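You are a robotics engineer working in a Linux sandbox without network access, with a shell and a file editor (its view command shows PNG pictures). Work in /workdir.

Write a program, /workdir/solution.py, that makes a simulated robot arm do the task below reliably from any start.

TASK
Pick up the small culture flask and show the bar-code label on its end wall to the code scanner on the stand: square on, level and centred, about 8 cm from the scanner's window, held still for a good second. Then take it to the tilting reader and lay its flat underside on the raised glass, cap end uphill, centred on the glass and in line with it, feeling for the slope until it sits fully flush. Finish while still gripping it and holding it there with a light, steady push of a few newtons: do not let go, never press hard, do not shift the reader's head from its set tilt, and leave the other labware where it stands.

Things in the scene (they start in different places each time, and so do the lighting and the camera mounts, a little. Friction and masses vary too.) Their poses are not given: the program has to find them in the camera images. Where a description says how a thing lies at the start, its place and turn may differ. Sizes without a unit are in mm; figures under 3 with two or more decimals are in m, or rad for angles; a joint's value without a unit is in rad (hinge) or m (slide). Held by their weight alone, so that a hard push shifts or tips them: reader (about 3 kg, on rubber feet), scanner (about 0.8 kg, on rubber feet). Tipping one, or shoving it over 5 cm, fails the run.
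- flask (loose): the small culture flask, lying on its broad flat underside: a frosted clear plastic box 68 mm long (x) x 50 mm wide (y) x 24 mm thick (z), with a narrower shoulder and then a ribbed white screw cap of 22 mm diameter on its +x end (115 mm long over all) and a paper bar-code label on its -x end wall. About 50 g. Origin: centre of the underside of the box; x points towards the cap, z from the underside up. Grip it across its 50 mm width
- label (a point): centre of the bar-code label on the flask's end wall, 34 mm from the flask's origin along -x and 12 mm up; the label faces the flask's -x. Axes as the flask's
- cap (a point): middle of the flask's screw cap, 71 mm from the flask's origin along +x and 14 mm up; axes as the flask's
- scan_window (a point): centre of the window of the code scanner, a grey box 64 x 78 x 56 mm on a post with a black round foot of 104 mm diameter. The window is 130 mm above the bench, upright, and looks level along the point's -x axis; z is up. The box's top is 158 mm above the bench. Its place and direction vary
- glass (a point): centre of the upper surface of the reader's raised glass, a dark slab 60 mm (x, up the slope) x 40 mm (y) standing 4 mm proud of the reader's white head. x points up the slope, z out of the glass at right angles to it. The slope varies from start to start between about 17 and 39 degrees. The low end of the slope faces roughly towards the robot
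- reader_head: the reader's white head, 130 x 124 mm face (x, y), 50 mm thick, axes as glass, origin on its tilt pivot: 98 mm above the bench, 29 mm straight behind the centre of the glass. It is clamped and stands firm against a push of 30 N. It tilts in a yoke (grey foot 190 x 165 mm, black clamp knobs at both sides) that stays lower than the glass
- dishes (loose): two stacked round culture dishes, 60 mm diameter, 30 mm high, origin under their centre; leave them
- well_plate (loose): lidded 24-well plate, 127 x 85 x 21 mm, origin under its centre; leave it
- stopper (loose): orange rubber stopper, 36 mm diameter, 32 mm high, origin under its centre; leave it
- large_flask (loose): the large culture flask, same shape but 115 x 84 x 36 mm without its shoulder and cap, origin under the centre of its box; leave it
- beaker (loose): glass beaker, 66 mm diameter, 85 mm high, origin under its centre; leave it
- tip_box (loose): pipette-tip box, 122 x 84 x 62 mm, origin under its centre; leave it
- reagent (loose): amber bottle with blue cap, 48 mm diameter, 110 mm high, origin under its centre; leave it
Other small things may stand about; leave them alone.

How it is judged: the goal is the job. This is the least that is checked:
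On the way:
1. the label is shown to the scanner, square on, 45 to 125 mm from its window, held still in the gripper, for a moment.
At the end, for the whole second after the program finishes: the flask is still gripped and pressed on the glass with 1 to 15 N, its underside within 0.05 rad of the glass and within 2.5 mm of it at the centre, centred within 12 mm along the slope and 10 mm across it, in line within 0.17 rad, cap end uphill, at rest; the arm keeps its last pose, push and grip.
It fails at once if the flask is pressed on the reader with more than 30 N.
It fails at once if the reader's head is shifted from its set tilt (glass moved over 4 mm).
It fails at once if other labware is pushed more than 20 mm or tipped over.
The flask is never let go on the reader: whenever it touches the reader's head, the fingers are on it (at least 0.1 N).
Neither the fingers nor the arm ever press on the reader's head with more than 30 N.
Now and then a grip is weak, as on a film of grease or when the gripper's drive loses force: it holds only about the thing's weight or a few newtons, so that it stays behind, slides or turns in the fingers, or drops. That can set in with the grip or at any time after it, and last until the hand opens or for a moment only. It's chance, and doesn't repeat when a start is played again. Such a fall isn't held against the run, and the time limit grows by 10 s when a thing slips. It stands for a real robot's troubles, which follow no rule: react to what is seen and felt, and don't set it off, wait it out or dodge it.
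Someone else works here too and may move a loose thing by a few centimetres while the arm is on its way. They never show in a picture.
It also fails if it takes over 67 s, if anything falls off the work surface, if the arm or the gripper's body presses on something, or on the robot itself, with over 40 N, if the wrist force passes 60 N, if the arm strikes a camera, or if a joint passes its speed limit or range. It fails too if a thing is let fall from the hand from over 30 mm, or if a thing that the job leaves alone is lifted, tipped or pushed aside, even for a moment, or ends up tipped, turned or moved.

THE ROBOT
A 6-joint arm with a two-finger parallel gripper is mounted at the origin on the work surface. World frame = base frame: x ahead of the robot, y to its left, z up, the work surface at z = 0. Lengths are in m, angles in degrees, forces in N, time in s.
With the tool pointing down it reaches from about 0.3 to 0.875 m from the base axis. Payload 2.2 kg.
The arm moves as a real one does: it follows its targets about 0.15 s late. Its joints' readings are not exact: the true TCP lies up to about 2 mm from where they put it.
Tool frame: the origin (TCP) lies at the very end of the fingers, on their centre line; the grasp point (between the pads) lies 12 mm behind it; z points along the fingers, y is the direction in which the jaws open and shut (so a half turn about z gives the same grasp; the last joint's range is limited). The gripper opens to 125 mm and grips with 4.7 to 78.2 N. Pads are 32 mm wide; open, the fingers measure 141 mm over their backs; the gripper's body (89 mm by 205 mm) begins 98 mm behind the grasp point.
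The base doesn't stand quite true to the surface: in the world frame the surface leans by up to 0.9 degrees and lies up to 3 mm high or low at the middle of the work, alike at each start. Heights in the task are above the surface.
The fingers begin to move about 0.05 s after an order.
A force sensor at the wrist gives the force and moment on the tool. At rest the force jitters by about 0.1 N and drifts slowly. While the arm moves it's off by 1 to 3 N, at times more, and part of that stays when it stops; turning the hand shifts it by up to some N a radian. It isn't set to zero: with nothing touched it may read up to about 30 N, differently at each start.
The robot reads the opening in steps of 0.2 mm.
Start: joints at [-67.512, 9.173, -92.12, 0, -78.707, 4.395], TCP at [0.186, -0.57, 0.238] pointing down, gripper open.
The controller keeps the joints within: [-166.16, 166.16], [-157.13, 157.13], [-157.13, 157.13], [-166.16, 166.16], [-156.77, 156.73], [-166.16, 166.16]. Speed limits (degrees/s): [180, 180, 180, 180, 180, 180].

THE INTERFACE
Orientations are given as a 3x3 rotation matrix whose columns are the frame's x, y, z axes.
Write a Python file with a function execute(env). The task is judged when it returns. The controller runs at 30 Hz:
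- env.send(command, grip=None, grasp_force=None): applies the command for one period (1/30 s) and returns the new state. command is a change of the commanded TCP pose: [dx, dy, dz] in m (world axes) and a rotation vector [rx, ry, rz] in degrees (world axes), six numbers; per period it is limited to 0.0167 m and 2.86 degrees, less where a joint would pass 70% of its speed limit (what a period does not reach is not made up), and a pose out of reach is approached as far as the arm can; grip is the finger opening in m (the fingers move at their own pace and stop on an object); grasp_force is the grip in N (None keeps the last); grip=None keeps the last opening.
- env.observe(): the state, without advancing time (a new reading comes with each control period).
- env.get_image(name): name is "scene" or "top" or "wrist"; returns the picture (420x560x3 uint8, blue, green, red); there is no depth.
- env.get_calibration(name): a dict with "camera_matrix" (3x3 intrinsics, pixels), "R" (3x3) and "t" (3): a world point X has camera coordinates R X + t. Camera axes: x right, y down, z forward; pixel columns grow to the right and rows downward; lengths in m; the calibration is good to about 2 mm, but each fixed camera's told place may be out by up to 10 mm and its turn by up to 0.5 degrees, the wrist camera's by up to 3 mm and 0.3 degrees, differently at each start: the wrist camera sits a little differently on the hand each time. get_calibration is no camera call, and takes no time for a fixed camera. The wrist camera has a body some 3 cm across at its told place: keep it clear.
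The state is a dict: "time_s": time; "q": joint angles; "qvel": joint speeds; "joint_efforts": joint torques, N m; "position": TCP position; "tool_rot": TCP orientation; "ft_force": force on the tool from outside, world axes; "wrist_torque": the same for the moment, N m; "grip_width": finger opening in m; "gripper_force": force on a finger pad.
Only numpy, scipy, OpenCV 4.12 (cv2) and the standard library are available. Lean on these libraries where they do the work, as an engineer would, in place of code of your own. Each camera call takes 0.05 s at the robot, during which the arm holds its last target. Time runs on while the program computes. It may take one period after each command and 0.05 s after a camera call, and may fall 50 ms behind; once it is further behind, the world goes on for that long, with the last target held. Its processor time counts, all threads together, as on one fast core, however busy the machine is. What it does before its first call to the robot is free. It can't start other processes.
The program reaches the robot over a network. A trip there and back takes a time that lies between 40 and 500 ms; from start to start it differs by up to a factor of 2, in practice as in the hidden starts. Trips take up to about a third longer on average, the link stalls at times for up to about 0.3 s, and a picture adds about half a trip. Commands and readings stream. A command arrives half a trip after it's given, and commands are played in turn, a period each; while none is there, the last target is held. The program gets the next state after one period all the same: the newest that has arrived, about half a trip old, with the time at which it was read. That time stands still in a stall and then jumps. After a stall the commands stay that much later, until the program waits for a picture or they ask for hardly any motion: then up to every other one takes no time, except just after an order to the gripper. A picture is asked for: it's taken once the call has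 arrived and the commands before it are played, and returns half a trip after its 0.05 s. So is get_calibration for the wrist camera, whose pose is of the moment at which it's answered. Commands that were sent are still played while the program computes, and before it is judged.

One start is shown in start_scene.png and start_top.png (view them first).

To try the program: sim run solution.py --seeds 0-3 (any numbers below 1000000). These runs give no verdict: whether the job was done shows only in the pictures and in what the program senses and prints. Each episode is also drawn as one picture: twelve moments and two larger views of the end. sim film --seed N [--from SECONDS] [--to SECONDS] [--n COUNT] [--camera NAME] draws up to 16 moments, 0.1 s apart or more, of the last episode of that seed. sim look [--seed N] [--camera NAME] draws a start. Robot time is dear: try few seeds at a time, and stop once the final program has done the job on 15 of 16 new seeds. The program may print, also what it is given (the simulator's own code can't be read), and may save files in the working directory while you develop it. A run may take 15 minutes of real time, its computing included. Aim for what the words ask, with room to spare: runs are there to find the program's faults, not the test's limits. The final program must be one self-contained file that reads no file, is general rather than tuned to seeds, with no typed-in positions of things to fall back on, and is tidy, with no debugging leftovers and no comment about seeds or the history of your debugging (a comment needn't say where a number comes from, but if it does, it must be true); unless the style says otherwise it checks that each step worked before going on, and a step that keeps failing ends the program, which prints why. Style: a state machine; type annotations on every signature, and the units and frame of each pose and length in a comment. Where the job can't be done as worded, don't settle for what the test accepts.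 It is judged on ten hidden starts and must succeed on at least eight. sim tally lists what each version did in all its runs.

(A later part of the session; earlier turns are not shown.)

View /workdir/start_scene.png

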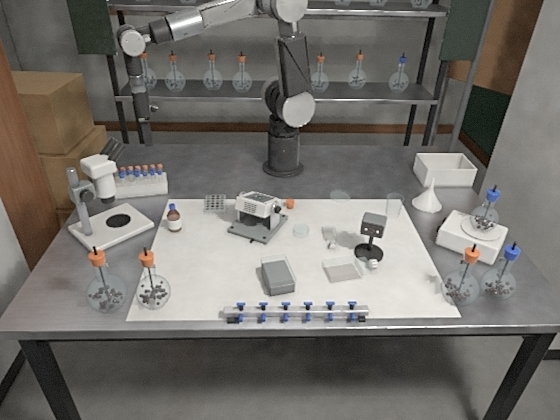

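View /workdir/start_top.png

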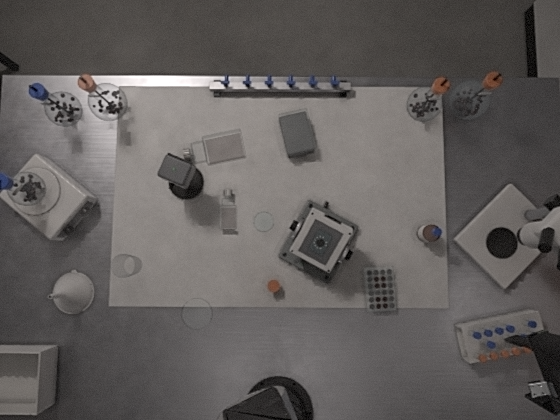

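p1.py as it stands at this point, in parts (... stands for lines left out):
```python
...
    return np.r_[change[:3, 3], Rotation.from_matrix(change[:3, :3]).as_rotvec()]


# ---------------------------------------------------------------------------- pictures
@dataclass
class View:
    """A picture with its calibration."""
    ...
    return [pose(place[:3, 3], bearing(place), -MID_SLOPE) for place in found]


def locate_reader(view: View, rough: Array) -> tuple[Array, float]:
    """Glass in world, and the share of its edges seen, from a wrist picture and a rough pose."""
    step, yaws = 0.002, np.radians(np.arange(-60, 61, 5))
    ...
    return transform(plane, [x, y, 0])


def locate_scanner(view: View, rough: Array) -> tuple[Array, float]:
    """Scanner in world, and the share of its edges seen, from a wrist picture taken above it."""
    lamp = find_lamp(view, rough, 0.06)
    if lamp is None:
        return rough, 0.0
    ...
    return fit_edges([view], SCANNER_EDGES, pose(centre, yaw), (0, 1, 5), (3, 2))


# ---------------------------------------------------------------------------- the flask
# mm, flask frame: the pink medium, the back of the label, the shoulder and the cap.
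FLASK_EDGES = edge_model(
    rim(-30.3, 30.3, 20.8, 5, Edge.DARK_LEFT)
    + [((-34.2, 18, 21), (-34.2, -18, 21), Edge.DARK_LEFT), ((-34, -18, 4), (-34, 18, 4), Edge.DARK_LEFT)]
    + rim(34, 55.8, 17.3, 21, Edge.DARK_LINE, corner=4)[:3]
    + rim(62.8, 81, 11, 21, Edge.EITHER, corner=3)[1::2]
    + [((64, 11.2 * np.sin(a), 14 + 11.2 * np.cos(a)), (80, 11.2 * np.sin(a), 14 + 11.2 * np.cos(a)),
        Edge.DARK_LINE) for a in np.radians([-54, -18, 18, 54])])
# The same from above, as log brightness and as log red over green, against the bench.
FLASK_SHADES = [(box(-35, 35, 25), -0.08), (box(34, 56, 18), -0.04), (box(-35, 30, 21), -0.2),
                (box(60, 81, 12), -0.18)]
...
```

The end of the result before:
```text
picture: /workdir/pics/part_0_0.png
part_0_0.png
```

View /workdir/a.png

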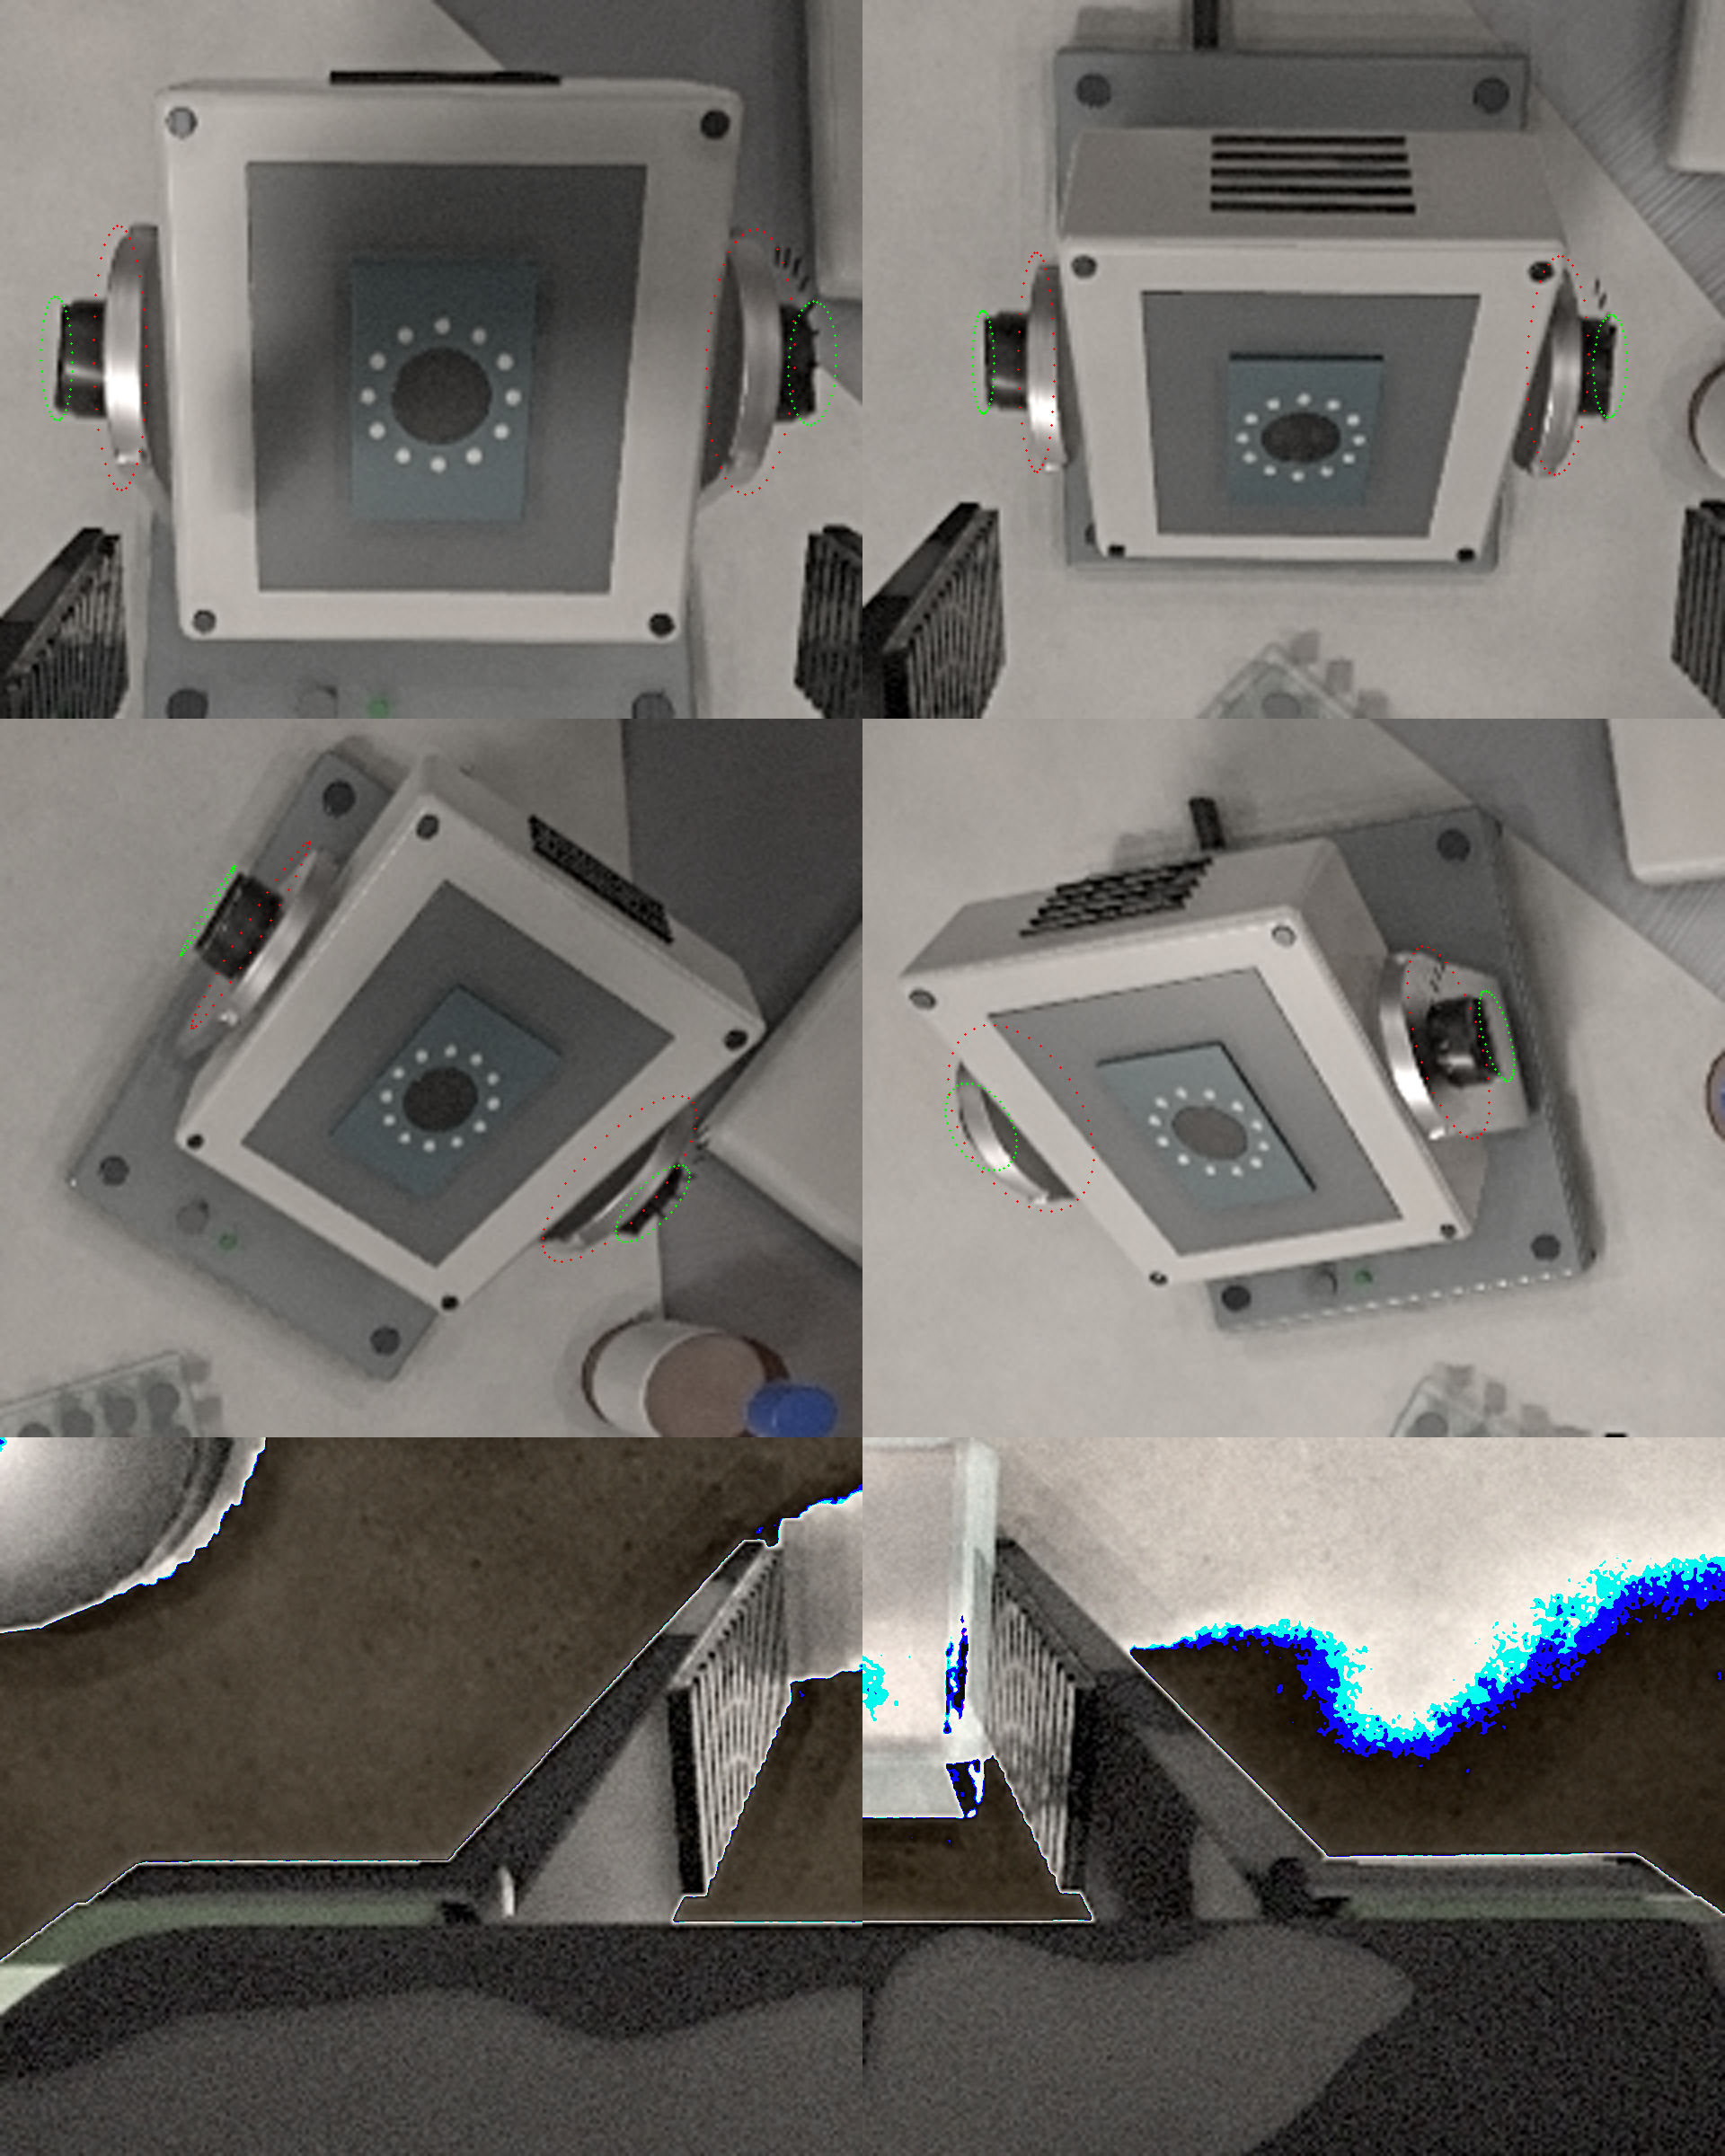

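```bash
cd /workdir; python3 - <<'E'
s=open('p1.py').read()
s=s.replace("np.radians([-54, -18, 18, 54])","np.radians([-18, 18, 54])").replace("find_lamp(view, rough, 0.06)","find_lamp(view, rough, 0.09)")
s+='''

def fit_flask(view: View, guess: Array) -> tuple[Array, float]:
    """Flask in world, and the share of its edges seen, sliding a guess over its support."""
    fits = [fit_edges([view], FLASK_EDGES, guess @ pose(yaw=yaw), (0, 1, 5), (5, 3, 2))
            for yaw in np.radians([0, -3.5, 3.5])]
    return max(fits, key=lambda fit: fit[1])


def locate_flask(view: View, around: Array, half: float) -> tuple[Array, float]:
    """As fit_flask, but searching a wrist picture within half m of a pose on the bench."""
    found = spot_flasks(view, around, half, 0.004, np.radians(np.arange(0, 360, 8)), 3)
    best = (around, 0.0)
    for _, guess in found:
        for start in (guess, guess @ pose(yaw=np.pi)):
            if best[1] < FLASK_SEEN + 0.1:
                best = max(best, fit_flask(view, start), key=lambda fit: fit[1])
    return best
'''
s=s.replace("FLASK_EDGES = edge_model(","FLASK_EDGES = edge_model(").replace("# The same from above","FLASK_SEEN = 0.45                       # share of these edges that a true sighting shows\n# The same from above")
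open('p1.py','w').write(s)
E
cat > p2.py <<'E'


# ---------------------------------------------------------------------------- the arm
# The "hand" frame is the tool frame turned half a turn about x: origin at the fingertips, z up
# the fingers, x towards the wrist camera. A flask gripped from above has the hand's axes.
HAND = pose(roll=np.pi)                 # hand in tool, and tool in hand
PERIOD = 1 / 30                         # s
SENSOR_HEIGHT = 0.285                   # m, the force sensor up hand z
FULL_OPENING = 0.125                    # m
GRIP_FORCE = 35.0                       # N
WEAK_GRIP = 6.0                         # N on a pad, below which the grip has failed


class StepFailed(Exception):
    """A step did not work."""


class Slipped(StepFailed):
    """The flask is no longer held as it was gripped."""


class Arm:
    """Streams hand poses (world frame) to the robot and reads its sensors."""

    def __init__(self, env: Any) -> None:
        self.env = env
        self.fixed_views = [self.view_of(env.get_image(name), env.get_calibration(name))
                            for name in ("top", "scene")]
        wrist = self.view_of(np.empty(0), env.get_calibration("wrist"))
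        self.state = env.observe()
        self.matrix = wrist.matrix
        self.mount = np.linalg.inv(self.hand) @ wrist.camera    # wrist camera in hand
        self.target = self.hand                                 # commanded hand in world
        self.fresh = True               # the last step brought a new reading
        self.carrying = False           # watch the grip at every step
        self.zero = np.zeros(6)         # N and N m, world axes: the sensor with nothing touched

    @staticmethod
    def view_of(image: Array, calibration: dict[str, Any]) -> View:
        """A picture with the calibration that the robot gives for it."""
        world = np.eye(4)
        world[:3, :3], world[:3, 3] = calibration["R"], calibration["t"]
        return View(image, np.asarray(calibration["camera_matrix"]), np.linalg.inv(world))

    @property
    def time(self) -> float:
        """Time of the newest reading (s)."""
        return self.state["time_s"]

    @property
    def hand(self) -> Array:
        """Measured hand in world."""
        tool = np.eye(4)
        tool[:3, :3], tool[:3, 3] = self.state["tool_rot"], self.state["position"]
        return tool @ HAND

    @property
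    def load(self) -> Array:
        """Force (N) and moment at the sensor (N m) since the last tare, world axes."""
        return np.r_[self.state["ft_force"], self.state["wrist_torque"]] - self.zero

    def has_flask(self) -> bool:
        """Whether the fingers stand a flask's width apart."""
        return abs(self.state["grip_width"] - FLASK_WIDTH) < 0.003

    def step(self, target: Array | None = None, grip: float | None = None,
             force: float | None = None) -> None:
        """One control period towards a nearby hand pose; grip is an opening (m), force in N."""
        target = self.target if target is None else target
        turn = Rotation.from_matrix(target[:3, :3] @ self.target[:3, :3].T).as_rotvec(degrees=True)
        before = self.time
        self.state = self.env.send(np.r_[target[:3, 3] - self.target[:3, 3], turn],
                                   grip=grip, grasp_force=force)
        self.target, self.fresh = target, self.time > before
        if self.carrying and (not self.has_flask() or self.state["gripper_force"] < WEAK_GRIP):
            self.carrying = False
            raise Slipped("the grip went slack")

    def wait(self, seconds: float) -> Array:
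        """Hold the target; returns the mean load (N, N m, world axes) over that time."""
        end, loads = self.time + seconds, []
        while self.time < end:
            self.step()
            if self.fresh:
                loads.append(self.load)
        return np.mean(loads, axis=0)

    def tare(self, seconds: float = 0.2) -> None:
        """Take the present load as zero."""
        self.zero = self.zero + self.wait(seconds)

    def glide(self, goal: Array, speed: float = 0.42, grip: float | None = None) -> None:
        """Stream a smooth straight move to a hand pose, peaking at speed (m/s).

        Yaw turns the way that keeps the last joint away from the ends of its range.
        """
        ends = []
        for frame in (self.target, goal):
            yaw, pitch, roll = Rotation.from_matrix(frame[:3, :3]).as_euler("ZYX")
            ends.append(np.r_[frame[:3, 3], bearing(frame) + wrap(yaw - bearing(frame)), pitch, roll])
        span = ends[1] - ends[0]
        length, turn = np.linalg.norm(span[:3]), np.linalg.norm(span[3:])
        seconds = max(np.pi / 2 * length / speed, np.pi / 2 * turn / np.radians(75),
                      2.0 * np.sqrt(length), 0.2)
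        for phase in np.linspace(0, np.pi, int(seconds / PERIOD) + 2)[1:]:
            here = ends[0] + span * (1 - np.cos(phase)) / 2
            self.step(pose(here[:3], *here[3:]), grip)

    def settle(self) -> bool:
        """Wait in free space until the arm rests; False if it rests off its target.

        The target is then taken from where the arm is.
        """
        moving, limit = self.time, self.time + 3
        while self.time - moving < 0.8 and self.time < limit:
            self.step()
            error = difference(self.target, self.hand)
            if np.abs(self.state["qvel"]).max() > 1.0:      # degrees/s
                moving = self.time
            elif np.linalg.norm(error[:3]) < 0.0008 and np.linalg.norm(error[3:]) < 0.004:
                return True
        self.target = self.hand
        return False

    def move(self, goal: Array, speed: float = 0.42, grip: float | None = None) -> None:
        """Go to a hand pose in free space and rest there."""
        for _ in range(2):
            self.glide(goal, speed, grip)
            if self.settle():
                return
        if np.linalg.norm(difference(goal, self.hand)[:3]) > 0.004:
            raise StepFailed("the arm cannot reach its goal")

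    def rise(self, height: float, speed: float = 0.42) -> None:
        """Start straight up to at least a world height (m)."""
        if self.target[2, 3] < height - 0.005:
            self.glide(at_height(self.target, height), speed)

    def creep(self, direction: Array, distance: float, lead: float, limit: float) -> bool:
        """Advance up to distance (m) along a world direction; True on meeting limit (N).

        The target never gets more than lead (m) ahead of the newest reading, which bounds the
        force of a contact however late the readings come.
        """
        start, end = self.target[:3, 3].copy(), self.time + 2 + distance / lead
        pressed = 0
        while self.time < end:
            sent = (self.target[:3, 3] - start) @ direction
            made = (self.hand[:3, 3] - start) @ direction
            if self.fresh:
                pressed = pressed + 1 if -self.load[:3] @ direction > limit else 0
            if pressed >= 2:
                return True
            if made > distance - 0.0006:
                return False
            advance = 0 if pressed else np.clip(min(distance, made + lead) - sent, 0, lead / 7)
            self.step(pose(direction * advance) @ self.target)
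        raise StepFailed("the arm is held up")

    def set_fingers(self, opening: float, force: float = GRIP_FORCE) -> None:
        """Bring the fingers gently to an opening (m), or onto what is between them."""
        width = self.state["grip_width"]
        for order in np.linspace(width, opening, int(abs(opening - width) / 0.003) + 2):
            self.step(grip=float(order), force=force)
        limit = self.time + 1.5
        while self.time < limit:
            width = self.state["grip_width"]
            self.wait(0.15)
            if abs(self.state["grip_width"] - width) < 0.0003 and (
                    abs(width - opening) < 0.002 or (opening < width and self.has_flask())):
                return

    def look(self) -> View:
        """A wrist picture; the arm must be at rest."""
        image = self.env.get_image("wrist")
        self.state = self.env.observe()
        return View(image, self.matrix, self.hand @ self.mount)

    def above(self, place: Array, distance: float) -> Array:
        """Hand in world that puts the wrist camera distance (m) up the z axis of a world pose."""
        return place @ pose(np.array([0, 0, distance]) - self.mount[:3, 3])


# ---------------------------------------------------------------------------- grasp planning
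TIP_HEIGHT = 0.005                      # m, fingertips above the underside of the flask
FINGER_GAP = 0.010                      # m, between an open finger and the flask


def block(frame: Array, half: Sequence[float]) -> Array:
    """World points (m) filling a box of half sizes (m) centred on a world pose."""
    axes = [np.linspace(-size, size, int(size / 0.005) + 2) for size in half]
    return transform(frame, np.stack(np.meshgrid(*axes), axis=-1).reshape(-1, 3))


def obstacles(glass: Array, scanner: Array) -> Array:
    """World points (m) of the reader's head, yoke and knobs and of the scanner's box."""
    head = glass @ pose((0, 0, -PIVOT_DEPTH))
    pivot = pose(head[:3, 3], heading(head))
    return np.vstack([block(head, (0.065, 0.062, 0.025)), block(pivot, (0.028, 0.074, 0.028)),
                      block(pivot, (0.014, 0.089, 0.014)),
                      block(scanner @ pose((0, 0, -0.028)), (0.038, 0.039, 0.028))])


def clearance(hand: Array, opening: float, points: Array) -> float:
    """Least distance (m) from the gripper's body and fingers to world points; below 0 inside."""
    x, y, z = transform(np.linalg.inv(hand), points).T
    body = np.max([np.abs(x) - 0.045, np.abs(y) - 0.103, 0.108 - z], axis=0)
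    fingers = np.max([np.abs(x) - 0.016, np.abs(y) - opening / 2 - 0.008 - 0.13 * z, -z], axis=0)
    return float(min(body.min(), fingers.min()))


def plan_grasp(flask: Array, points: Array) -> tuple[Array, float]:
    """Hand in flask frame, and opening (m), for a grasp that keeps the gripper off the points.

    Close to an obstacle the hand leans and stands a little away from it; the closing fingers
    then draw the flask into line.
    """
    options = []
    for lean, shift in ((0, 0), (0, 0.01), (4, 0.005), (7, 0.01), (10, 0.015), (12, 0.025)):
        for side in (1, -1):
            opening = FLASK_WIDTH + 2 * (FINGER_GAP + shift)
            lift = (opening / 2 + 0.008) * np.sin(np.radians(lean))
            grasp = pose((0, side * shift, max(TIP_HEIGHT, lift + 0.002)), 0, 0,
                         -side * np.radians(lean))
            room = clearance(flask @ grasp, opening, points)
            if room > 0.009:
                return grasp, opening
            options.append((room, grasp, opening))
    room, grasp, opening = max(options, key=lambda option: option[0])
    if room < 0.003:
        raise StepFailed("the flask lies too close to the reader or the scanner")
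    return grasp, opening


# ---------------------------------------------------------------------------- the job
TRAVEL_HEIGHT = 0.20                    # m, world z of the fingertips: over everything on the mat
CARRY_SPEED = 0.32                      # m/s
SCAN_DISTANCE = 0.080                   # m, window to label
SCAN_TIME = 1.4                         # s
PUSH = 5.0                              # N, flask on glass
DOWN = np.array([0.0, 0.0, -1.0])       # world
MAX_TRIES = 4                           # failures of one step that end the job


class State(Enum):
    """The steps of the job."""
    FIND_READER = auto()
    FIND_SCANNER = auto()
    FIND_FLASK = auto()
    GRASP = auto()
    SHOW_LABEL = auto()
    APPROACH_GLASS = auto()
    SEAT = auto()
    SET_DOWN = auto()
    DONE = auto()


class Job:
    """The state machine: each step checks its own result and returns the next state."""

    def __init__(self, env: Any) -> None:
        self.arm = Arm(env)
        top, scene = self.arm.fixed_views
        self.reader_guesses = spot_readers(top)             # glass in world
        self.scanner_guesses = spot_scanners(top, scene)    # scanner in world
        self.bench = 0.0                # m, world z of the bench
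        self.bench_felt = False
        self.flask_guesses = self.spot_flasks_from(top)     # flask in world
        self.glass = np.eye(4)          # glass in world
        self.scanner = np.eye(4)        # scanner in world
        self.flask = np.eye(4)          # flask in world, where it last lay
        self.pickup = np.eye(4)         # hand in world, where it last gripped the flask
        self.held = np.eye(4)           # flask in hand
        self.scanned = False

    def run(self) -> None:
        """Work through the states until the job is done or a step keeps failing."""
        steps: dict[State, Callable[[], State]] = {
            State.FIND_READER: self.find_reader, State.FIND_SCANNER: self.find_scanner,
            State.FIND_FLASK: self.find_flask, State.GRASP: self.grasp,
            State.SHOW_LABEL: self.show_label, State.APPROACH_GLASS: self.approach_glass,
            State.SEAT: self.seat, State.SET_DOWN: self.set_down}
        retry = {State.GRASP: State.SET_DOWN, State.SEAT: State.APPROACH_GLASS}
        failures = dict.fromkeys(State, 0)
        state = State.FIND_READER
        while state is not State.DONE:
            print(f"{self.arm.time:5.1f} s  {state.name}")
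            try:
                state = steps[state]()
            except StepFailed as failure:
                print(f"{self.arm.time:5.1f} s  {state.name} failed: {failure}")
                failures[state] += 1
                if failures[state] >= MAX_TRIES:
                    print(f"Giving up: {state.name} keeps failing ({failure}).")
                    return
                state = State.SET_DOWN if isinstance(failure, Slipped) else retry.get(state, state)
        print(f"{self.arm.time:5.1f} s  DONE")

    # ------------------------------------------------------------------------ finding things
    def find_reader(self) -> State:
        """Measure the glass from two sides with the wrist camera."""
        arm = self.arm
        rough = self.reader_guesses[0]
        self.reader_guesses.append(self.reader_guesses.pop(0))
        arm.rise(TRAVEL_HEIGHT)
        arm.glide(at_height(pose(rough[:3, 3], heading(rough)) @ pose((-0.04, 0, 0)), 0.23))
        arm.settle()
        first = arm.look()
        glass, seen = locate_reader(first, rough)
        if seen < 0.6:
            raise StepFailed("the reader is not in the wrist picture")
        if abs(wrap(heading(glass) - bearing(glass))) > np.radians(70):
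            raise StepFailed("the reader's low end does not face the robot")
        arm.move(glass @ pose((-0.03, 0, 0.085)))
        self.glass, seen = fit_edges([first, arm.look()], READER_EDGES, glass, range(6), (7, 4, 2))
        slope = np.arcsin(self.glass[2, 0])
        if seen < 0.6 or not np.radians(12) < slope < np.radians(44):
            raise StepFailed("the two pictures of the reader disagree")
        print(f"         glass at {self.glass[:3, 3].round(4)} m, slope {np.degrees(slope):.1f} deg")
        arm.rise(TRAVEL_HEIGHT + 0.02)
        return State.FIND_SCANNER

    def find_scanner(self) -> State:
        """Measure the scanner from above, then its height and its front from a second side."""
        arm = self.arm
        rough = self.scanner_guesses[0]
        self.scanner_guesses.append(self.scanner_guesses.pop(0))
        scanner = pose(rough[:3, 3], bearing(rough) / 2)
        for _ in range(2):
            arm.move(arm.above(pose(scanner[:3, 3], bearing(rough) / 2), 0.27))
            first = arm.look()
            scanner, seen = locate_scanner(first, scanner)
            if np.linalg.norm(scanner[:2, 3] - first.camera[:2, 3]) < 0.03:
                break
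        if seen < 0.5:
            raise StepFailed("the scanner is not in the wrist picture")
        arm.move(scanner @ pose((0.07, 0, 0.07), pitch=np.radians(12)))
        second = arm.look()
        lamp = find_lamp(second, scanner, 0.03)
        if lamp is None:
            raise StepFailed("the scanner's lamp is not in the second picture")
        lamp = crossing([(first.camera[:3, 3], transform(scanner, [0, 0, LAMP_RISE])),
                         (second.camera[:3, 3], lamp)])
        self.scanner = pose(lamp - [0, 0, LAMP_RISE], heading(scanner))
        if abs(self.scanner[2, 3] - SCANNER_TOP) > 0.015 or not shows_window(second, self.scanner):
            raise StepFailed("the scanner's window is not where it should be")
        print(f"         scanner at {self.scanner[:3, 3].round(4)} m, "
              f"facing {np.degrees(heading(self.scanner)):.1f} deg")
        return State.FIND_FLASK

    def spot_flasks_from(self, top: View) -> list[Array]:
        """Likely rough poses of the flask in the world, best first."""
        found = spot_flasks(top, pose((*BENCH_MIDDLE, self.bench)), 0.55, 0.005,
                            np.radians(np.arange(0, 360, 12)), 3)
        return [place for _, place in found]

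    def find_flask(self) -> State:
        """Look down on the likeliest place and find the flask near it."""
        arm = self.arm
        arm.rise(TRAVEL_HEIGHT)
        if not self.flask_guesses:
            arm.move(pose((0.3, -0.3, TRAVEL_HEIGHT + 0.03), -np.pi / 4))   # out of the top view
            top = arm.fixed_views[0]
            self.flask_guesses = self.spot_flasks_from(
                View(arm.env.get_image("top"), top.matrix, top.camera))
        rough = self.flask_guesses.pop(0)
        turn = np.clip(wrap(heading(rough) - bearing(rough)), -2.0, 2.0)
        arm.move(pose((*rough[:2, 3], TRAVEL_HEIGHT), bearing(rough) + turn), grip=FULL_OPENING)
        view = arm.look()
        for half in (0.14, 0.32):
            self.flask, seen = locate_flask(view, at_height(rough, self.bench), half)
            if seen > FLASK_SEEN:
                return State.GRASP
        raise StepFailed("the flask is not in the wrist picture")

    # ------------------------------------------------------------------------ handling the flask
    def grasp(self) -> State:
        """Come down on the flask, checking that it stays put, then grip and lift it."""
        arm = self.arm
        self.flask_guesses = [self.flask]
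        if abs(wrap(heading(self.flask) - bearing(self.flask) - 0.08)) > np.radians(158):
            raise StepFailed("the flask points at the robot, beyond the wrist's range")
        points = obstacles(self.glass, self.scanner)
        grasp, opening = plan_grasp(self.flask, points)
        hover = 0.04                    # m above the grasp: the fingertips clear the low labware
        over = at_height(self.flask @ grasp, TRAVEL_HEIGHT)
        if np.linalg.norm(difference(arm.target, over) * [1, 1, 0, 0.2, 0.2, 0.2]) > 0.005:
            arm.glide(over, grip=opening)
        arm.move(pose((0, 0, hover)) @ self.flask @ grasp, 0.3, opening)
        self.sight_flask(0.008)
        arm.tare(0.1)
        if np.linalg.norm(difference(arm.target, pose((0, 0, hover)) @ self.flask @ grasp)) > 0.002:
            arm.glide(pose((0, 0, hover)) @ self.flask @ grasp)
        if arm.creep(DOWN, hover - (0 if self.bench_felt else 0.004), 0.004, 4.0):
            if arm.hand[2, 3] > self.bench + grasp[2, 3] + 0.004:
                raise StepFailed("a finger met something on the way down")
        if not self.bench_felt:
            if not arm.creep(DOWN, 0.018, 0.0018, 3.0):
                raise StepFailed("the bench is not where it should be")
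            self.bench = arm.hand[2, 3] - (opening / 2 + 0.008) * abs(grasp[2, 1])
            self.bench_felt = True
            self.flask = at_height(self.flask, self.bench)
        arm.move(at_height(arm.target, self.bench + grasp[2, 3]))
        self.sight_flask(0.008)
        arm.set_fingers(FLASK_WIDTH - 0.015)
        arm.wait(0.2)
        if not arm.has_flask():
            raise StepFailed("the fingers missed the flask")
        self.pickup = arm.target
        drawn_in = pose((-difference(self.flask, arm.hand)[0], 0, -grasp[2, 3]))
        flask, seen = fit_flask(arm.look(), arm.hand @ drawn_in)
        self.held = pose((np.linalg.inv(arm.hand) @ flask)[:3, 3])
        self.flask = pose((*flask[:2, 3], self.bench), heading(flask))
        self.flask_guesses = [self.flask]
        if seen < FLASK_SEEN or abs(self.held[0, 3]) > 0.012:
            raise StepFailed("the flask sits badly between the fingers")
        arm.carrying = True
        arm.move(pose((0, 0, 0.03)) @ arm.target, CARRY_SPEED)
        self.check_hold()
        return State.APPROACH_GLASS if self.scanned else State.SHOW_LABEL

    def sight_flask(self, tolerance: float) -> None:
        """Update the lying flask's pose; it must be within tolerance (m) of where it was."""
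        flask, seen = fit_flask(self.arm.look(), self.flask)
        change = difference(self.flask, flask)
        if seen < FLASK_SEEN or np.linalg.norm(change[:2]) > tolerance or abs(change[5]) > 0.15:
            raise StepFailed("the flask has moved")
        self.flask = flask

    def check_hold(self) -> None:
        """See that the flask has neither slid nor turned between the fingers."""
        view = self.arm.look()
        expected = self.arm.hand @ self.held
        flask, seen = fit_edges([view], FLASK_EDGES, expected, (0, 2, 4), (4, 2))
        along, _, up, _, pitch, _ = difference(expected, flask)
        if seen < 0.4 or abs(along) > 0.003 or abs(up) > 0.004 or abs(pitch) > np.radians(5):
            self.arm.carrying = False
            raise Slipped("the flask has shifted between the fingers")

    def hand_for(self, flask: Array) -> Array:
        """Hand in world that brings the held flask to a world pose."""
        return flask @ np.linalg.inv(self.held)

    def show_label(self) -> State:
        """Hold the label still, square on and centred in front of the scanner's window."""
        arm = self.arm
        label = self.scanner @ pose(WINDOW) @ pose((SCAN_DISTANCE, 0, 0))
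        goal = self.hand_for(label @ pose(np.negative(LABEL)))
        arm.rise(TRAVEL_HEIGHT, CARRY_SPEED)
        arm.glide(at_height(goal, TRAVEL_HEIGHT), CARRY_SPEED)
        arm.move(goal, CARRY_SPEED)
        arm.wait(SCAN_TIME)
        self.check_hold()
        self.scanned = True
        return State.APPROACH_GLASS

    def approach_glass(self) -> State:
        """Bring the flask's underside just over the glass and parallel to it."""
        arm = self.arm
        self.back_off()
        arm.rise(TRAVEL_HEIGHT, CARRY_SPEED)
        arm.glide(self.hand_for(self.glass @ pose((0, 0, 0.1))), CARRY_SPEED)
        arm.move(self.hand_for(self.glass @ pose((0, 0, 0.009))), 0.2)
        self.check_hold()
        return State.SEAT

    def back_off(self) -> None:
        """If the hand is at the reader, leave it at right angles to the glass."""
        x, y, z = difference(self.glass, self.arm.target)[:3]
        if np.hypot(x, y) < 0.04 and z < 0.06:
            self.arm.glide(pose(self.glass[:3, 2] * (0.07 - z)) @ self.arm.target, 0.2)

    def set_down(self) -> State:
        """Put a badly held flask back where it was picked up, and clear the hand for a new try."""
        arm = self.arm
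        arm.carrying = False
        if np.linalg.norm(arm.target[:2, 3] - self.pickup[:2, 3]) > 0.01 and arm.has_flask():
            self.back_off()
            arm.rise(TRAVEL_HEIGHT + 0.03, CARRY_SPEED)
            if arm.has_flask():
                arm.glide(at_height(self.pickup, TRAVEL_HEIGHT + 0.03), CARRY_SPEED)
        return State.FIND_FLASK

    def seat(self) -> State:
        return State.DONE


def execute(env: Any) -> None:
    """Do the job."""
    Job(env).run()
E
python3 - <<'E'
s=open('/workdir/p1.py').read()
s=s.replace('''# ---------------------------------------------------------------------------- pictures
''','''def crossing(lines: Sequence[tuple[Array, Array]]) -> Array:
    """The point (m) nearest to lines that are each given by two points in the same frame."""
    across = [np.eye(3) - np.outer(b - a, b - a) / ((b - a) @ (b - a)) for a, b in lines]
    return np.linalg.solve(sum(across), sum(m @ a for m, (a, _) in zip(across, lines)))


# ---------------------------------------------------------------------------- pictures
''')
s=s.replace('''# ---------------------------------------------------------------------------- the flask
''','''def shows_window(view: View, scanner: Array) -> bool:
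    """Whether the scanner's front, seen from ahead, has the window's two pale lamps."""
    step = 0.001
    front = grey(view.rectify(scanner @ pose(WINDOW, pitch=np.pi / 2), 0.04, step))
    lamps = paint([(disc(4.5, 0, y), 1) for y in (-19, 19)], 0.032, step)
    return bool(correlate(detail(front, 5), detail(lamps, 5))[32:-32, 32:-32].max() > 0.4)


# ---------------------------------------------------------------------------- the flask
''')
open('/workdir/p1.py','w').write(s)
E
cat > dev.py <<'E'


# ---- development wrapper
import pickle as _pk, time as _tm
np.set_printoptions(precision=4,suppress=True,linewidth=170)
_D={'views':[],'log':[]}
_look,_step=Arm.look,Arm.step
def _l(self):
    v=_look(self);_D['views'].append((v.image,v.matrix,v.camera,self.time,self.hand));return v
def _s(self,*a,**k):
    try:_step(self,*a,**k)
    finally:_D['log'].append((self.state,self.target,self.load))
Arm.look,Arm.step=_l,_s
_fe=fit_edges
def _wrap(name):
    f=globals()[name]
    def g(*a,**k):
        t=_tm.process_time();r=f(*a,**k);print(f'           [{name} v{len(_D["views"])-1} seen {r[1]:.2f} at {r[0][:3,3]*1000} yaw {np.degrees(heading(r[0])):.1f} cpu {_tm.process_time()-t:.2f}]');return r
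    globals()[name]=g
for _n in('locate_reader','locate_scanner','fit_flask'):_wrap(_n)
def fit_edges(views,model,guess,free,*a):
    r=_fe(views,model,guess,free,*a)
    if tuple(free)==(0,2,4) or len(free)==6:print(f'           [fit v{len(_D["views"])-1} seen {r[1]:.2f} d',(difference(guess,r[0])*[1e3,1e3,1e3,57.3,57.3,57.3]).round(1),'grip',round(_D['log'][-1][0]['gripper_force'],1),']')
    return r
def execute(env):
    j=Job(env)
    try:j.run()
    finally:
        _D['fixed']=[(v.image,v.matrix,v.camera) for v in j.arm.fixed_views];_D.update(glass=j.glass,scanner=j.scanner,held=j.held,bench=j.bench)
        n=f'd/run_{int(_tm.time()*1000)%10**8}.pkl';print('saved',n,'bench',round(j.bench,4),'held',j.held[:3,3]);_pk.dump(_D,open(n,'wb'))
E
cat > x1.py <<'E'
def _seat(self):
    arm=self.arm;arm.wait(.2);arm.tare(.5);n=self.glass[:3,2]
    print('touch',arm.creep(-n,.018,.0012,1.5),difference(self.glass,arm.hand@self.held)*1000)
    def tick(rot):
        F=arm.load[:3]@n
        dz=np.clip((F-5)*5e-6,-5e-5,1e-4) if arm.fresh else 0
        arm.step(self.hand_for(nudged(arm.target@self.held,np.r_[0,0,dz,rot,0])))
    def rep(N,rot):
        L=[]
        for i in range(N):tick(rot);L.append(arm.load)
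        l=np.mean(L,0);f=arm.hand@self.held;R=f[:3,:3];F=R.T@l[:3];M=R.T@l[3:]+np.cross(np.array([0,0,SENSOR_HEIGHT])-self.held[:3,3],F)
        print(round(arm.time,1),(difference(self.glass,f)*[1e3,1e3,1e3,57.3,57.3,57.3]).round(2),(difference(self.glass,arm.target@self.held)*[1e3,1e3,1e3,57.3,57.3,57.3]).round(2)[2:5],'F',F.round(2),'Ms',(R.T@l[3:]).round(3),'cop',(np.array([-M[1],M[0]])/F[2]*1000).round(1))
    for i in range(4):rep(10,[0,0])
    w=np.radians(.8)/30
    for r,k in(([0,w],7),([0,-w],14),([0,w],7),([0,0],2),([w,0],6),([-w,0],12),([w,0],6),([0,0],3)):
        for i in range(k):rep(10,r)
        print()
    return State.DONE
Job.seat=_seat
E
cat p1.py p2.py dev.py x1.py > t.py; sim run t.py --seeds 0
```

```text
seed 0: ran (56.77 s, 0.57 s of it while the program computed)
  peaks (forces smoothed over 0.04 s; joint_speed as a share of its limit): {'wrist_N': 17.94, 'joint_speed': 0.51}
  printed:
      0.5 s  FIND_READER
               [locate_reader v0 seen 1.00 at [ 524.7668 -356.1999  124.0768] yaw -42.2 cpu 0.33]
               [fit v1 seen 0.74 d [-0.3  0.9 -0.4  0.7  0.1 -0. ] grip 0.0 ]
             glass at [ 0.5253 -0.3556  0.1235] m, slope 34.0 deg
      5.9 s  FIND_SCANNER
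               [locate_scanner v2 seen 0.88 at [556.2045 292.8796 158.    ] yaw -24.1 cpu 0.04]
             scanner at [0.5563 0.2934 0.16  ] m, facing -24.1 deg
     10.3 s  FIND_FLASK
               [fit_flask v4 seen 0.70 at [546.9436  76.7741   0.    ] yaw 12.6 cpu 0.07]
     12.1 s  GRASP
               [fit_flask v5 seen 0.76 at [546.7442  76.8128   0.    ] yaw 12.6 cpu 0.09]
               [fit_flask v6 seen 0.88 at [547.5456  76.9502   1.3   ] yaw 12.6 cpu 0.08]
               [fit_flask v7 seen 0.80 at [547.673   76.461    1.2778] yaw 12.5 cpu 0.08]
               [fit v8 seen 0.93 d [ 0.4 -0.   1.   0.  -1.3  0. ] grip 35.0 ]
     22.0 s  SHOW_LABEL
               [fit v9 seen 0.83 d [ 0.4  0.   0.4  0.  -0.8  0. ] grip 35.0 ]
     26.8 s  APPROACH_GLASS
               [fit v10 seen 0.55 d [ 0.2 -0.   1.1  0.  -1.  -0. ] grip 35.0 ]
     31.8 s  SEAT
    touch True [0.0885 0.0657 0.0252 0.0057 0.0039 0.0328]
    35.3 [ 0.24  0.07 -0.21 -0.04  0.02  0.01] [-0.69  0.   -0.  ] F [-3.6   0.27 14.36] Ms [0.157 0.556 0.014] cop [33.4  5.9]
    35.7 [ 0.26  0.06 -0.21 -0.04  0.02  0.01] [-0.05  0.   -0.  ] F [-4.56  0.35 17.79] Ms [0.204 0.728 0.017] cop [32.7  6.2]
    36.0 [ 0.74  0.03 -0.04 -0.01 -0.04  0.01] [ 0.33  0.   -0.  ] F [-2.9  -0.02 11.59] Ms [0.073 0.418 0.005] cop [35.9  7.3]
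    36.3 [ 1.03  0.22  0.21  0.04 -0.08 -0.01] [ 0.23  0.   -0.  ] F [-0.48 -0.23  2.32] Ms [-0.022  0.061 -0.006] cop [33.5 20.1]
    36.7 [ 0.06 -0.01  0.3   0.02  0.05 -0.01] [-0.02  0.    0.27] F [ 0.01  0.05 -0.09] Ms [ 0.003 -0.001 -0.   ] cop [ 18.8 142.7]
    37.0 [-0.35  0.08  0.18 -0.    0.35  0.02] [-0.16  0.    0.53] F [-0.52 -0.2   2.71] Ms [-0.038  0.042 -0.004] cop [39.6  7.8]
    37.3 [-0.24  0.12  0.23 -0.02  0.62  0.02] [0.02 0.   0.8 ] F [-2.15 -0.69  9.09] Ms [-0.116  0.296 -0.014] cop [35.3  9.9]
    37.7 [-0.24  0.09  0.4  -0.02  0.9   0.02] [0.26 0.   1.07] F [-2.34 -0.65  9.72] Ms [-0.111  0.318 -0.016] cop [36.4  8.6]
    38.0 [-0.25  0.09  0.56 -0.01  1.16  0.02] [0.44 0.   1.33] F [-1.92 -0.81  8.42] Ms [-0.139  0.245 -0.02 ] cop [36.4 12.1]
    38.3 [-0.26  0.06  0.7  -0.01  1.43  0.02] [0.58 0.   1.6 ] F [-1.74 -0.78  7.76] Ms [-0.15   0.204 -0.019] cop [38.  10.4]
    38.7 [-0.21  0.09  0.86 -0.01  1.69  0.02] [0.72 0.   1.87] F [-1.63 -0.75  7.65] Ms [-0.155  0.183 -0.026] cop [37.4  8.7]
    
    39.0 [-0.24  0.07  0.93 -0.02  1.85  0.01] [0.86 0.   1.6 ] F [-1.83 -0.67  7.8 ] Ms [-0.153  0.201 -0.02 ] cop [41.7  5.7]
    39.3 [ 0.64  0.09  0.85 -0.    1.58 -0.04] [0.91 0.   1.33] F [-1.39 -0.05  5.53] Ms [ 0.007  0.11  -0.004] cop [52.4  4.3]
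    39.7 [ 0.11 -0.48  0.78 -0.02  1.28 -0.05] [0.76 0.   1.07] F [0.11 0.37 1.71] Ms [ 0.092 -0.148  0.003] cop [68.  -7.6]
    40.0 [-0.14 -0.45  0.66 -0.03  1.03 -0.03] [0.57 0.   0.8 ] F [0.19 0.09 1.29] Ms [ 0.028 -0.127 -0.004] cop [55.7  3.1]
    40.3 [-0.14 -0.03  0.5  -0.    0.75 -0.  ] [0.38 0.   0.53] F [-0.12 -0.26  1.24] Ms [-0.066 -0.066 -0.01 ] cop [80.3  7.8]
    40.7 [-0.06  0.06  0.34  0.    0.48  0.  ] [0.2  0.   0.27] F [-0.25 -0.16  1.46] Ms [-0.047 -0.002 -0.009] cop [51.2  1.1]
    41.0 [0.02 0.1  0.18 0.01 0.21 0.  ] [ 0.04  0.   -0.  ] F [-0.4  -0.07  1.76] Ms [ 0.001  0.038 -0.001] cop [43.2 13.5]
    41.3 [ 0.07  0.11  0.04  0.01 -0.06  0.  ] [-0.11  0.   -0.27] F [-0.53  0.1   1.93] Ms [0.035 0.059 0.009] cop [47.8  3.6]
    41.7 [ 0.09  0.1  -0.11  0.01 -0.34  0.  ] [-0.26  0.   -0.53] F [-0.51  0.25  2.09] Ms [0.075 0.071 0.012] cop [36.5  1.6]
    42.0 [ 0.11  0.1  -0.27  0.01 -0.61 -0.  ] [-0.39  0.   -0.8 ] F [-0.55  0.29  2.34] Ms [0.1   0.075 0.013] cop [35.5  7.6]
    42.3 [ 0.1   0.1  -0.4   0.01 -0.87  0.  ] [-0.53  0.   -1.07] F [-0.43  0.45  2.34] Ms [0.129 0.079 0.017] cop [18.9 -0.5]
    42.7 [ 0.12  0.11 -0.46  0.01 -1.14 -0.01] [-0.63  0.   -1.33] F [-0.51  0.48  3.17] Ms [0.19  0.151 0.018] cop [-1.6 16.6]
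    43.0 [ 0.12  0.13 -0.42  0.   -1.4  -0.01] [-0.56  0.   -1.6 ] F [-0.99  0.93  6.86] Ms [0.307 0.479 0.005] cop [-28.8   5.8]
    43.3 [ 0.17  0.14 -0.29  0.   -1.66 -0.02] [-0.39  0.   -1.87] F [-1.2   1.02  8.46] Ms [ 0.335  0.616 -0.006] cop [-32.4   5.3]
    
    43.7 [ 0.14  0.16 -0.19  0.01 -1.83  0.01] [-0.26  0.   -1.6 ] F [-1.01  0.97  7.39] Ms [ 0.307  0.547 -0.008] cop [-35.1   4.1]
    44.0 [-0.34  0.25 -0.25  0.05 -1.57  0.02] [-0.27  0.   -1.33] F [ 0.54 -0.12  3.58] Ms [-0.006  0.041 -0.   ] cop [-55.7   8.6]
    44.3 [-0.32  0.25 -0.35  0.02 -1.34  0.02] [-0.45  0.   -1.07] F [0.04 0.4  1.49] Ms [ 0.141  0.103 -0.004] cop [-78.5  17. ]
    44.7 [-0.3   0.34 -0.45  0.01 -1.06  0.04] [-0.65  0.   -0.8 ] F [-0.12 -0.07  1.02] Ms [0.011 0.097 0.001] cop [-60.4  31.7]
    45.0 [ 0.13  0.48 -0.43  0.03 -0.83  0.03] [-0.74  0.   -0.53] F [-0.98 -0.27  3.65] Ms [-0.007  0.161  0.004] cop [33.  20.2]
    45.3 [ 0.39  0.4  -0.37  0.02 -0.58  0.02] [-0.58  0.   -0.27] F [-2.02  0.17  8.54] Ms [0.159 0.311 0.019] cop [31.7 13.3]
    45.7 [ 0.4   0.39 -0.23  0.02 -0.32  0.02] [-0.34  0.    0.  ] F [-2.42  0.14  9.73] Ms [0.162 0.348 0.021] cop [35.7 13. ]
    
    46.0 [ 0.4   0.42 -0.08  0.03 -0.06  0.01] [-0.16  0.    0.  ] F [-1.95  0.23  8.48] Ms [0.136 0.276 0.017] cop [33.6  8.6]
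    46.3 [ 0.36  0.39 -0.05  0.03 -0.03  0.01] [-0.09  0.    0.  ] F [-1.35  0.32  6.28] Ms [0.125 0.161 0.016] cop [36.2  5.8]
    
    46.7 [ 0.35  0.37 -0.07  0.1  -0.02  0.03] [-0.02  0.27  0.  ] F [-1.2   0.93  6.46] Ms [0.281 0.101 0.034] cop [37.8  2.1]
    47.0 [ 0.36  0.32 -0.04  0.33  0.    0.06] [0.16 0.53 0.  ] F [-0.31  1.96  8.59] Ms [ 0.46  -0.203  0.051] cop [ 33.3 -12.1]
    47.3 [0.27 0.14 0.04 0.58 0.01 0.05] [0.27 0.8  0.  ] F [0.34 1.83 6.98] Ms [ 0.379 -0.304  0.067] cop [ 28.8 -21.2]
    47.7 [-0.13 -0.32  0.16  0.83  0.03 -0.01] [0.24 1.07 0.  ] F [0.73 0.72 4.24] Ms [ 0.086 -0.35   0.049] cop [ 32.  -28.2]
    48.0 [-0.13 -0.26  0.22  1.11  0.02 -0.01] [0.18 1.33 0.  ] F [ 1.02 -0.19  3.82] Ms [-0.167 -0.396  0.033] cop [ 25.7 -28.9]
    48.3 [-0.13 -0.26  0.23  1.37  0.02 -0.01] [0.2 1.6 0. ] F [ 1.23 -1.13  5.77] Ms [-0.451 -0.497  0.024] cop [ 23.6 -20.7]
    
    48.7 [-0.14 -0.24  0.26  1.53  0.02 -0.06] [ 0.31  1.33 -0.  ] F [ 0.94 -1.44  7.15] Ms [-0.561 -0.45   0.008] cop [ 24.1 -19.4]
    49.0 [ 0.32 -0.5   0.35  1.29 -0.04 -0.12] [0.34 1.07 0.  ] F [-0.42  0.5   5.1 ] Ms [-0.002  0.005  0.041] cop [ 22.3 -28.1]
    49.3 [ 0.51  0.1   0.4   1.04 -0.04 -0.02] [ 0.11  0.8  -0.  ] F [0.1  0.06 0.21] Ms [-0.038 -0.005  0.027] cop [-117.9 -262.2]
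    49.7 [ 0.71  0.24  0.25  0.76 -0.05 -0.01] [-0.13  0.53 -0.  ] F [0.04 0.   0.32] Ms [-0.034  0.003  0.021] cop [ -49.2 -105.1]
    50.0 [ 0.66  0.24  0.05  0.49 -0.05  0.  ] [-0.3   0.27 -0.  ] F [ 0.17 -0.06  1.82] Ms [-0.065 -0.092  0.014] cop [ 23.3 -25.2]
    50.3 [ 0.67  0.23 -0.07  0.23 -0.06  0.  ] [-0.33  0.   -0.  ] F [0.16 0.06 4.8 ] Ms [-0.082 -0.186  0.007] cop [ 28.7 -19.9]
    50.7 [ 0.66  0.24 -0.08 -0.03 -0.06 -0.01] [-0.22 -0.27 -0.  ] F [ 0.18 -0.19  7.23] Ms [-0.045 -0.272 -0.011] cop [29.8  1.8]
    51.0 [ 0.65  0.28 -0.04 -0.25 -0.06 -0.  ] [-0.15 -0.53 -0.  ] F [ 0.35 -0.4   7.09] Ms [-0.012 -0.321 -0.023] cop [30.1 15.1]
    51.3 [ 0.69  0.27  0.03 -0.47 -0.06 -0.01] [-0.05 -0.8  -0.  ] F [ 0.62 -0.41  6.9 ] Ms [ 0.018 -0.371 -0.027] cop [26.9 20.5]
    51.7 [ 0.71  0.3   0.12 -0.74 -0.06 -0.01] [ 0.04 -1.07 -0.  ] F [ 0.67 -0.35  6.78] Ms [ 0.016 -0.374 -0.033] cop [26.  17.7]
    52.0 [ 0.68  0.28  0.19 -1.   -0.06 -0.01] [ 0.12 -1.33 -0.  ] F [ 0.68 -0.52  6.58] Ms [ 0.013 -0.385 -0.044] cop [28.1 25.7]
    52.3 [ 0.66  0.3   0.25 -1.26 -0.06 -0.01] [ 0.19 -1.6  -0.  ] F [ 0.72 -0.6   6.46] Ms [ 0.012 -0.397 -0.055] cop [28.6 29.3]
    
    52.7 [ 0.7   0.33  0.35 -1.51 -0.06  0.  ] [ 0.27 -1.33 -0.  ] F [ 0.85 -0.71  6.49] Ms [ 0.001 -0.397 -0.063] cop [22.4 32.3]
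    53.0 [ 0.12  0.89  0.29 -1.39  0.01  0.16] [ 0.35 -1.07 -0.  ] F [ 1.18 -1.08  6.82] Ms [-0.11  -0.529 -0.081] cop [26.6 30.5]
    53.3 [-0.17  1.08  0.23 -1.12  0.04  0.19] [ 0.5 -0.8  0. ] F [ 1.86 -1.15  7.95] Ms [-0.144 -0.709 -0.09 ] cop [20.7 24.5]
    53.7 [-0.43  1.2   0.23 -0.83  0.06  0.17] [ 0.57 -0.53  0.  ] F [ 1.54 -0.55  6.14] Ms [-0.011 -0.613 -0.061] cop [26.5 24.9]
    54.0 [-1.07  0.04  0.25 -0.59  0.09  0.03] [ 0.53 -0.27  0.  ] F [0.59 0.73 3.95] Ms [ 0.306 -0.301  0.   ] cop [32.3 24.4]
    54.3 [-1.1  -0.36  0.21 -0.33  0.09  0.  ] [0.41 0.   0.  ] F [0.25 0.66 2.44] Ms [ 0.236 -0.11   0.011] cop [14.5 18.7]
    
    54.7 [-1.13 -0.34  0.11 -0.07  0.08 -0.  ] [0.25 0.   0.  ] F [0.24 0.42 1.98] Ms [ 0.142 -0.117  0.001] cop [22.5 11.1]
    55.0 [-0.52 -0.18  0.17 -0.01  0.04 -0.01] [0.12 0.   0.  ] F [-0.28  0.13  2.17] Ms [0.061 0.002 0.006] cop [35.8 11. ]
    55.3 [ 0.2   0.09  0.31  0.02 -0.02 -0.02] [-0.13  0.    0.  ] F [-0.04 -0.07 -0.03] Ms [ 0.001 -0.002  0.003] cop [-487.  -726.7]
    
     55.3 s  DONE
    saved d/run_18888961.pkl bench 0.0013 held [ 0.0006 -0.0006 -0.005 ]
seed 0 drawn, picture: /workdir/pics/film_3_0.png
1 run
```

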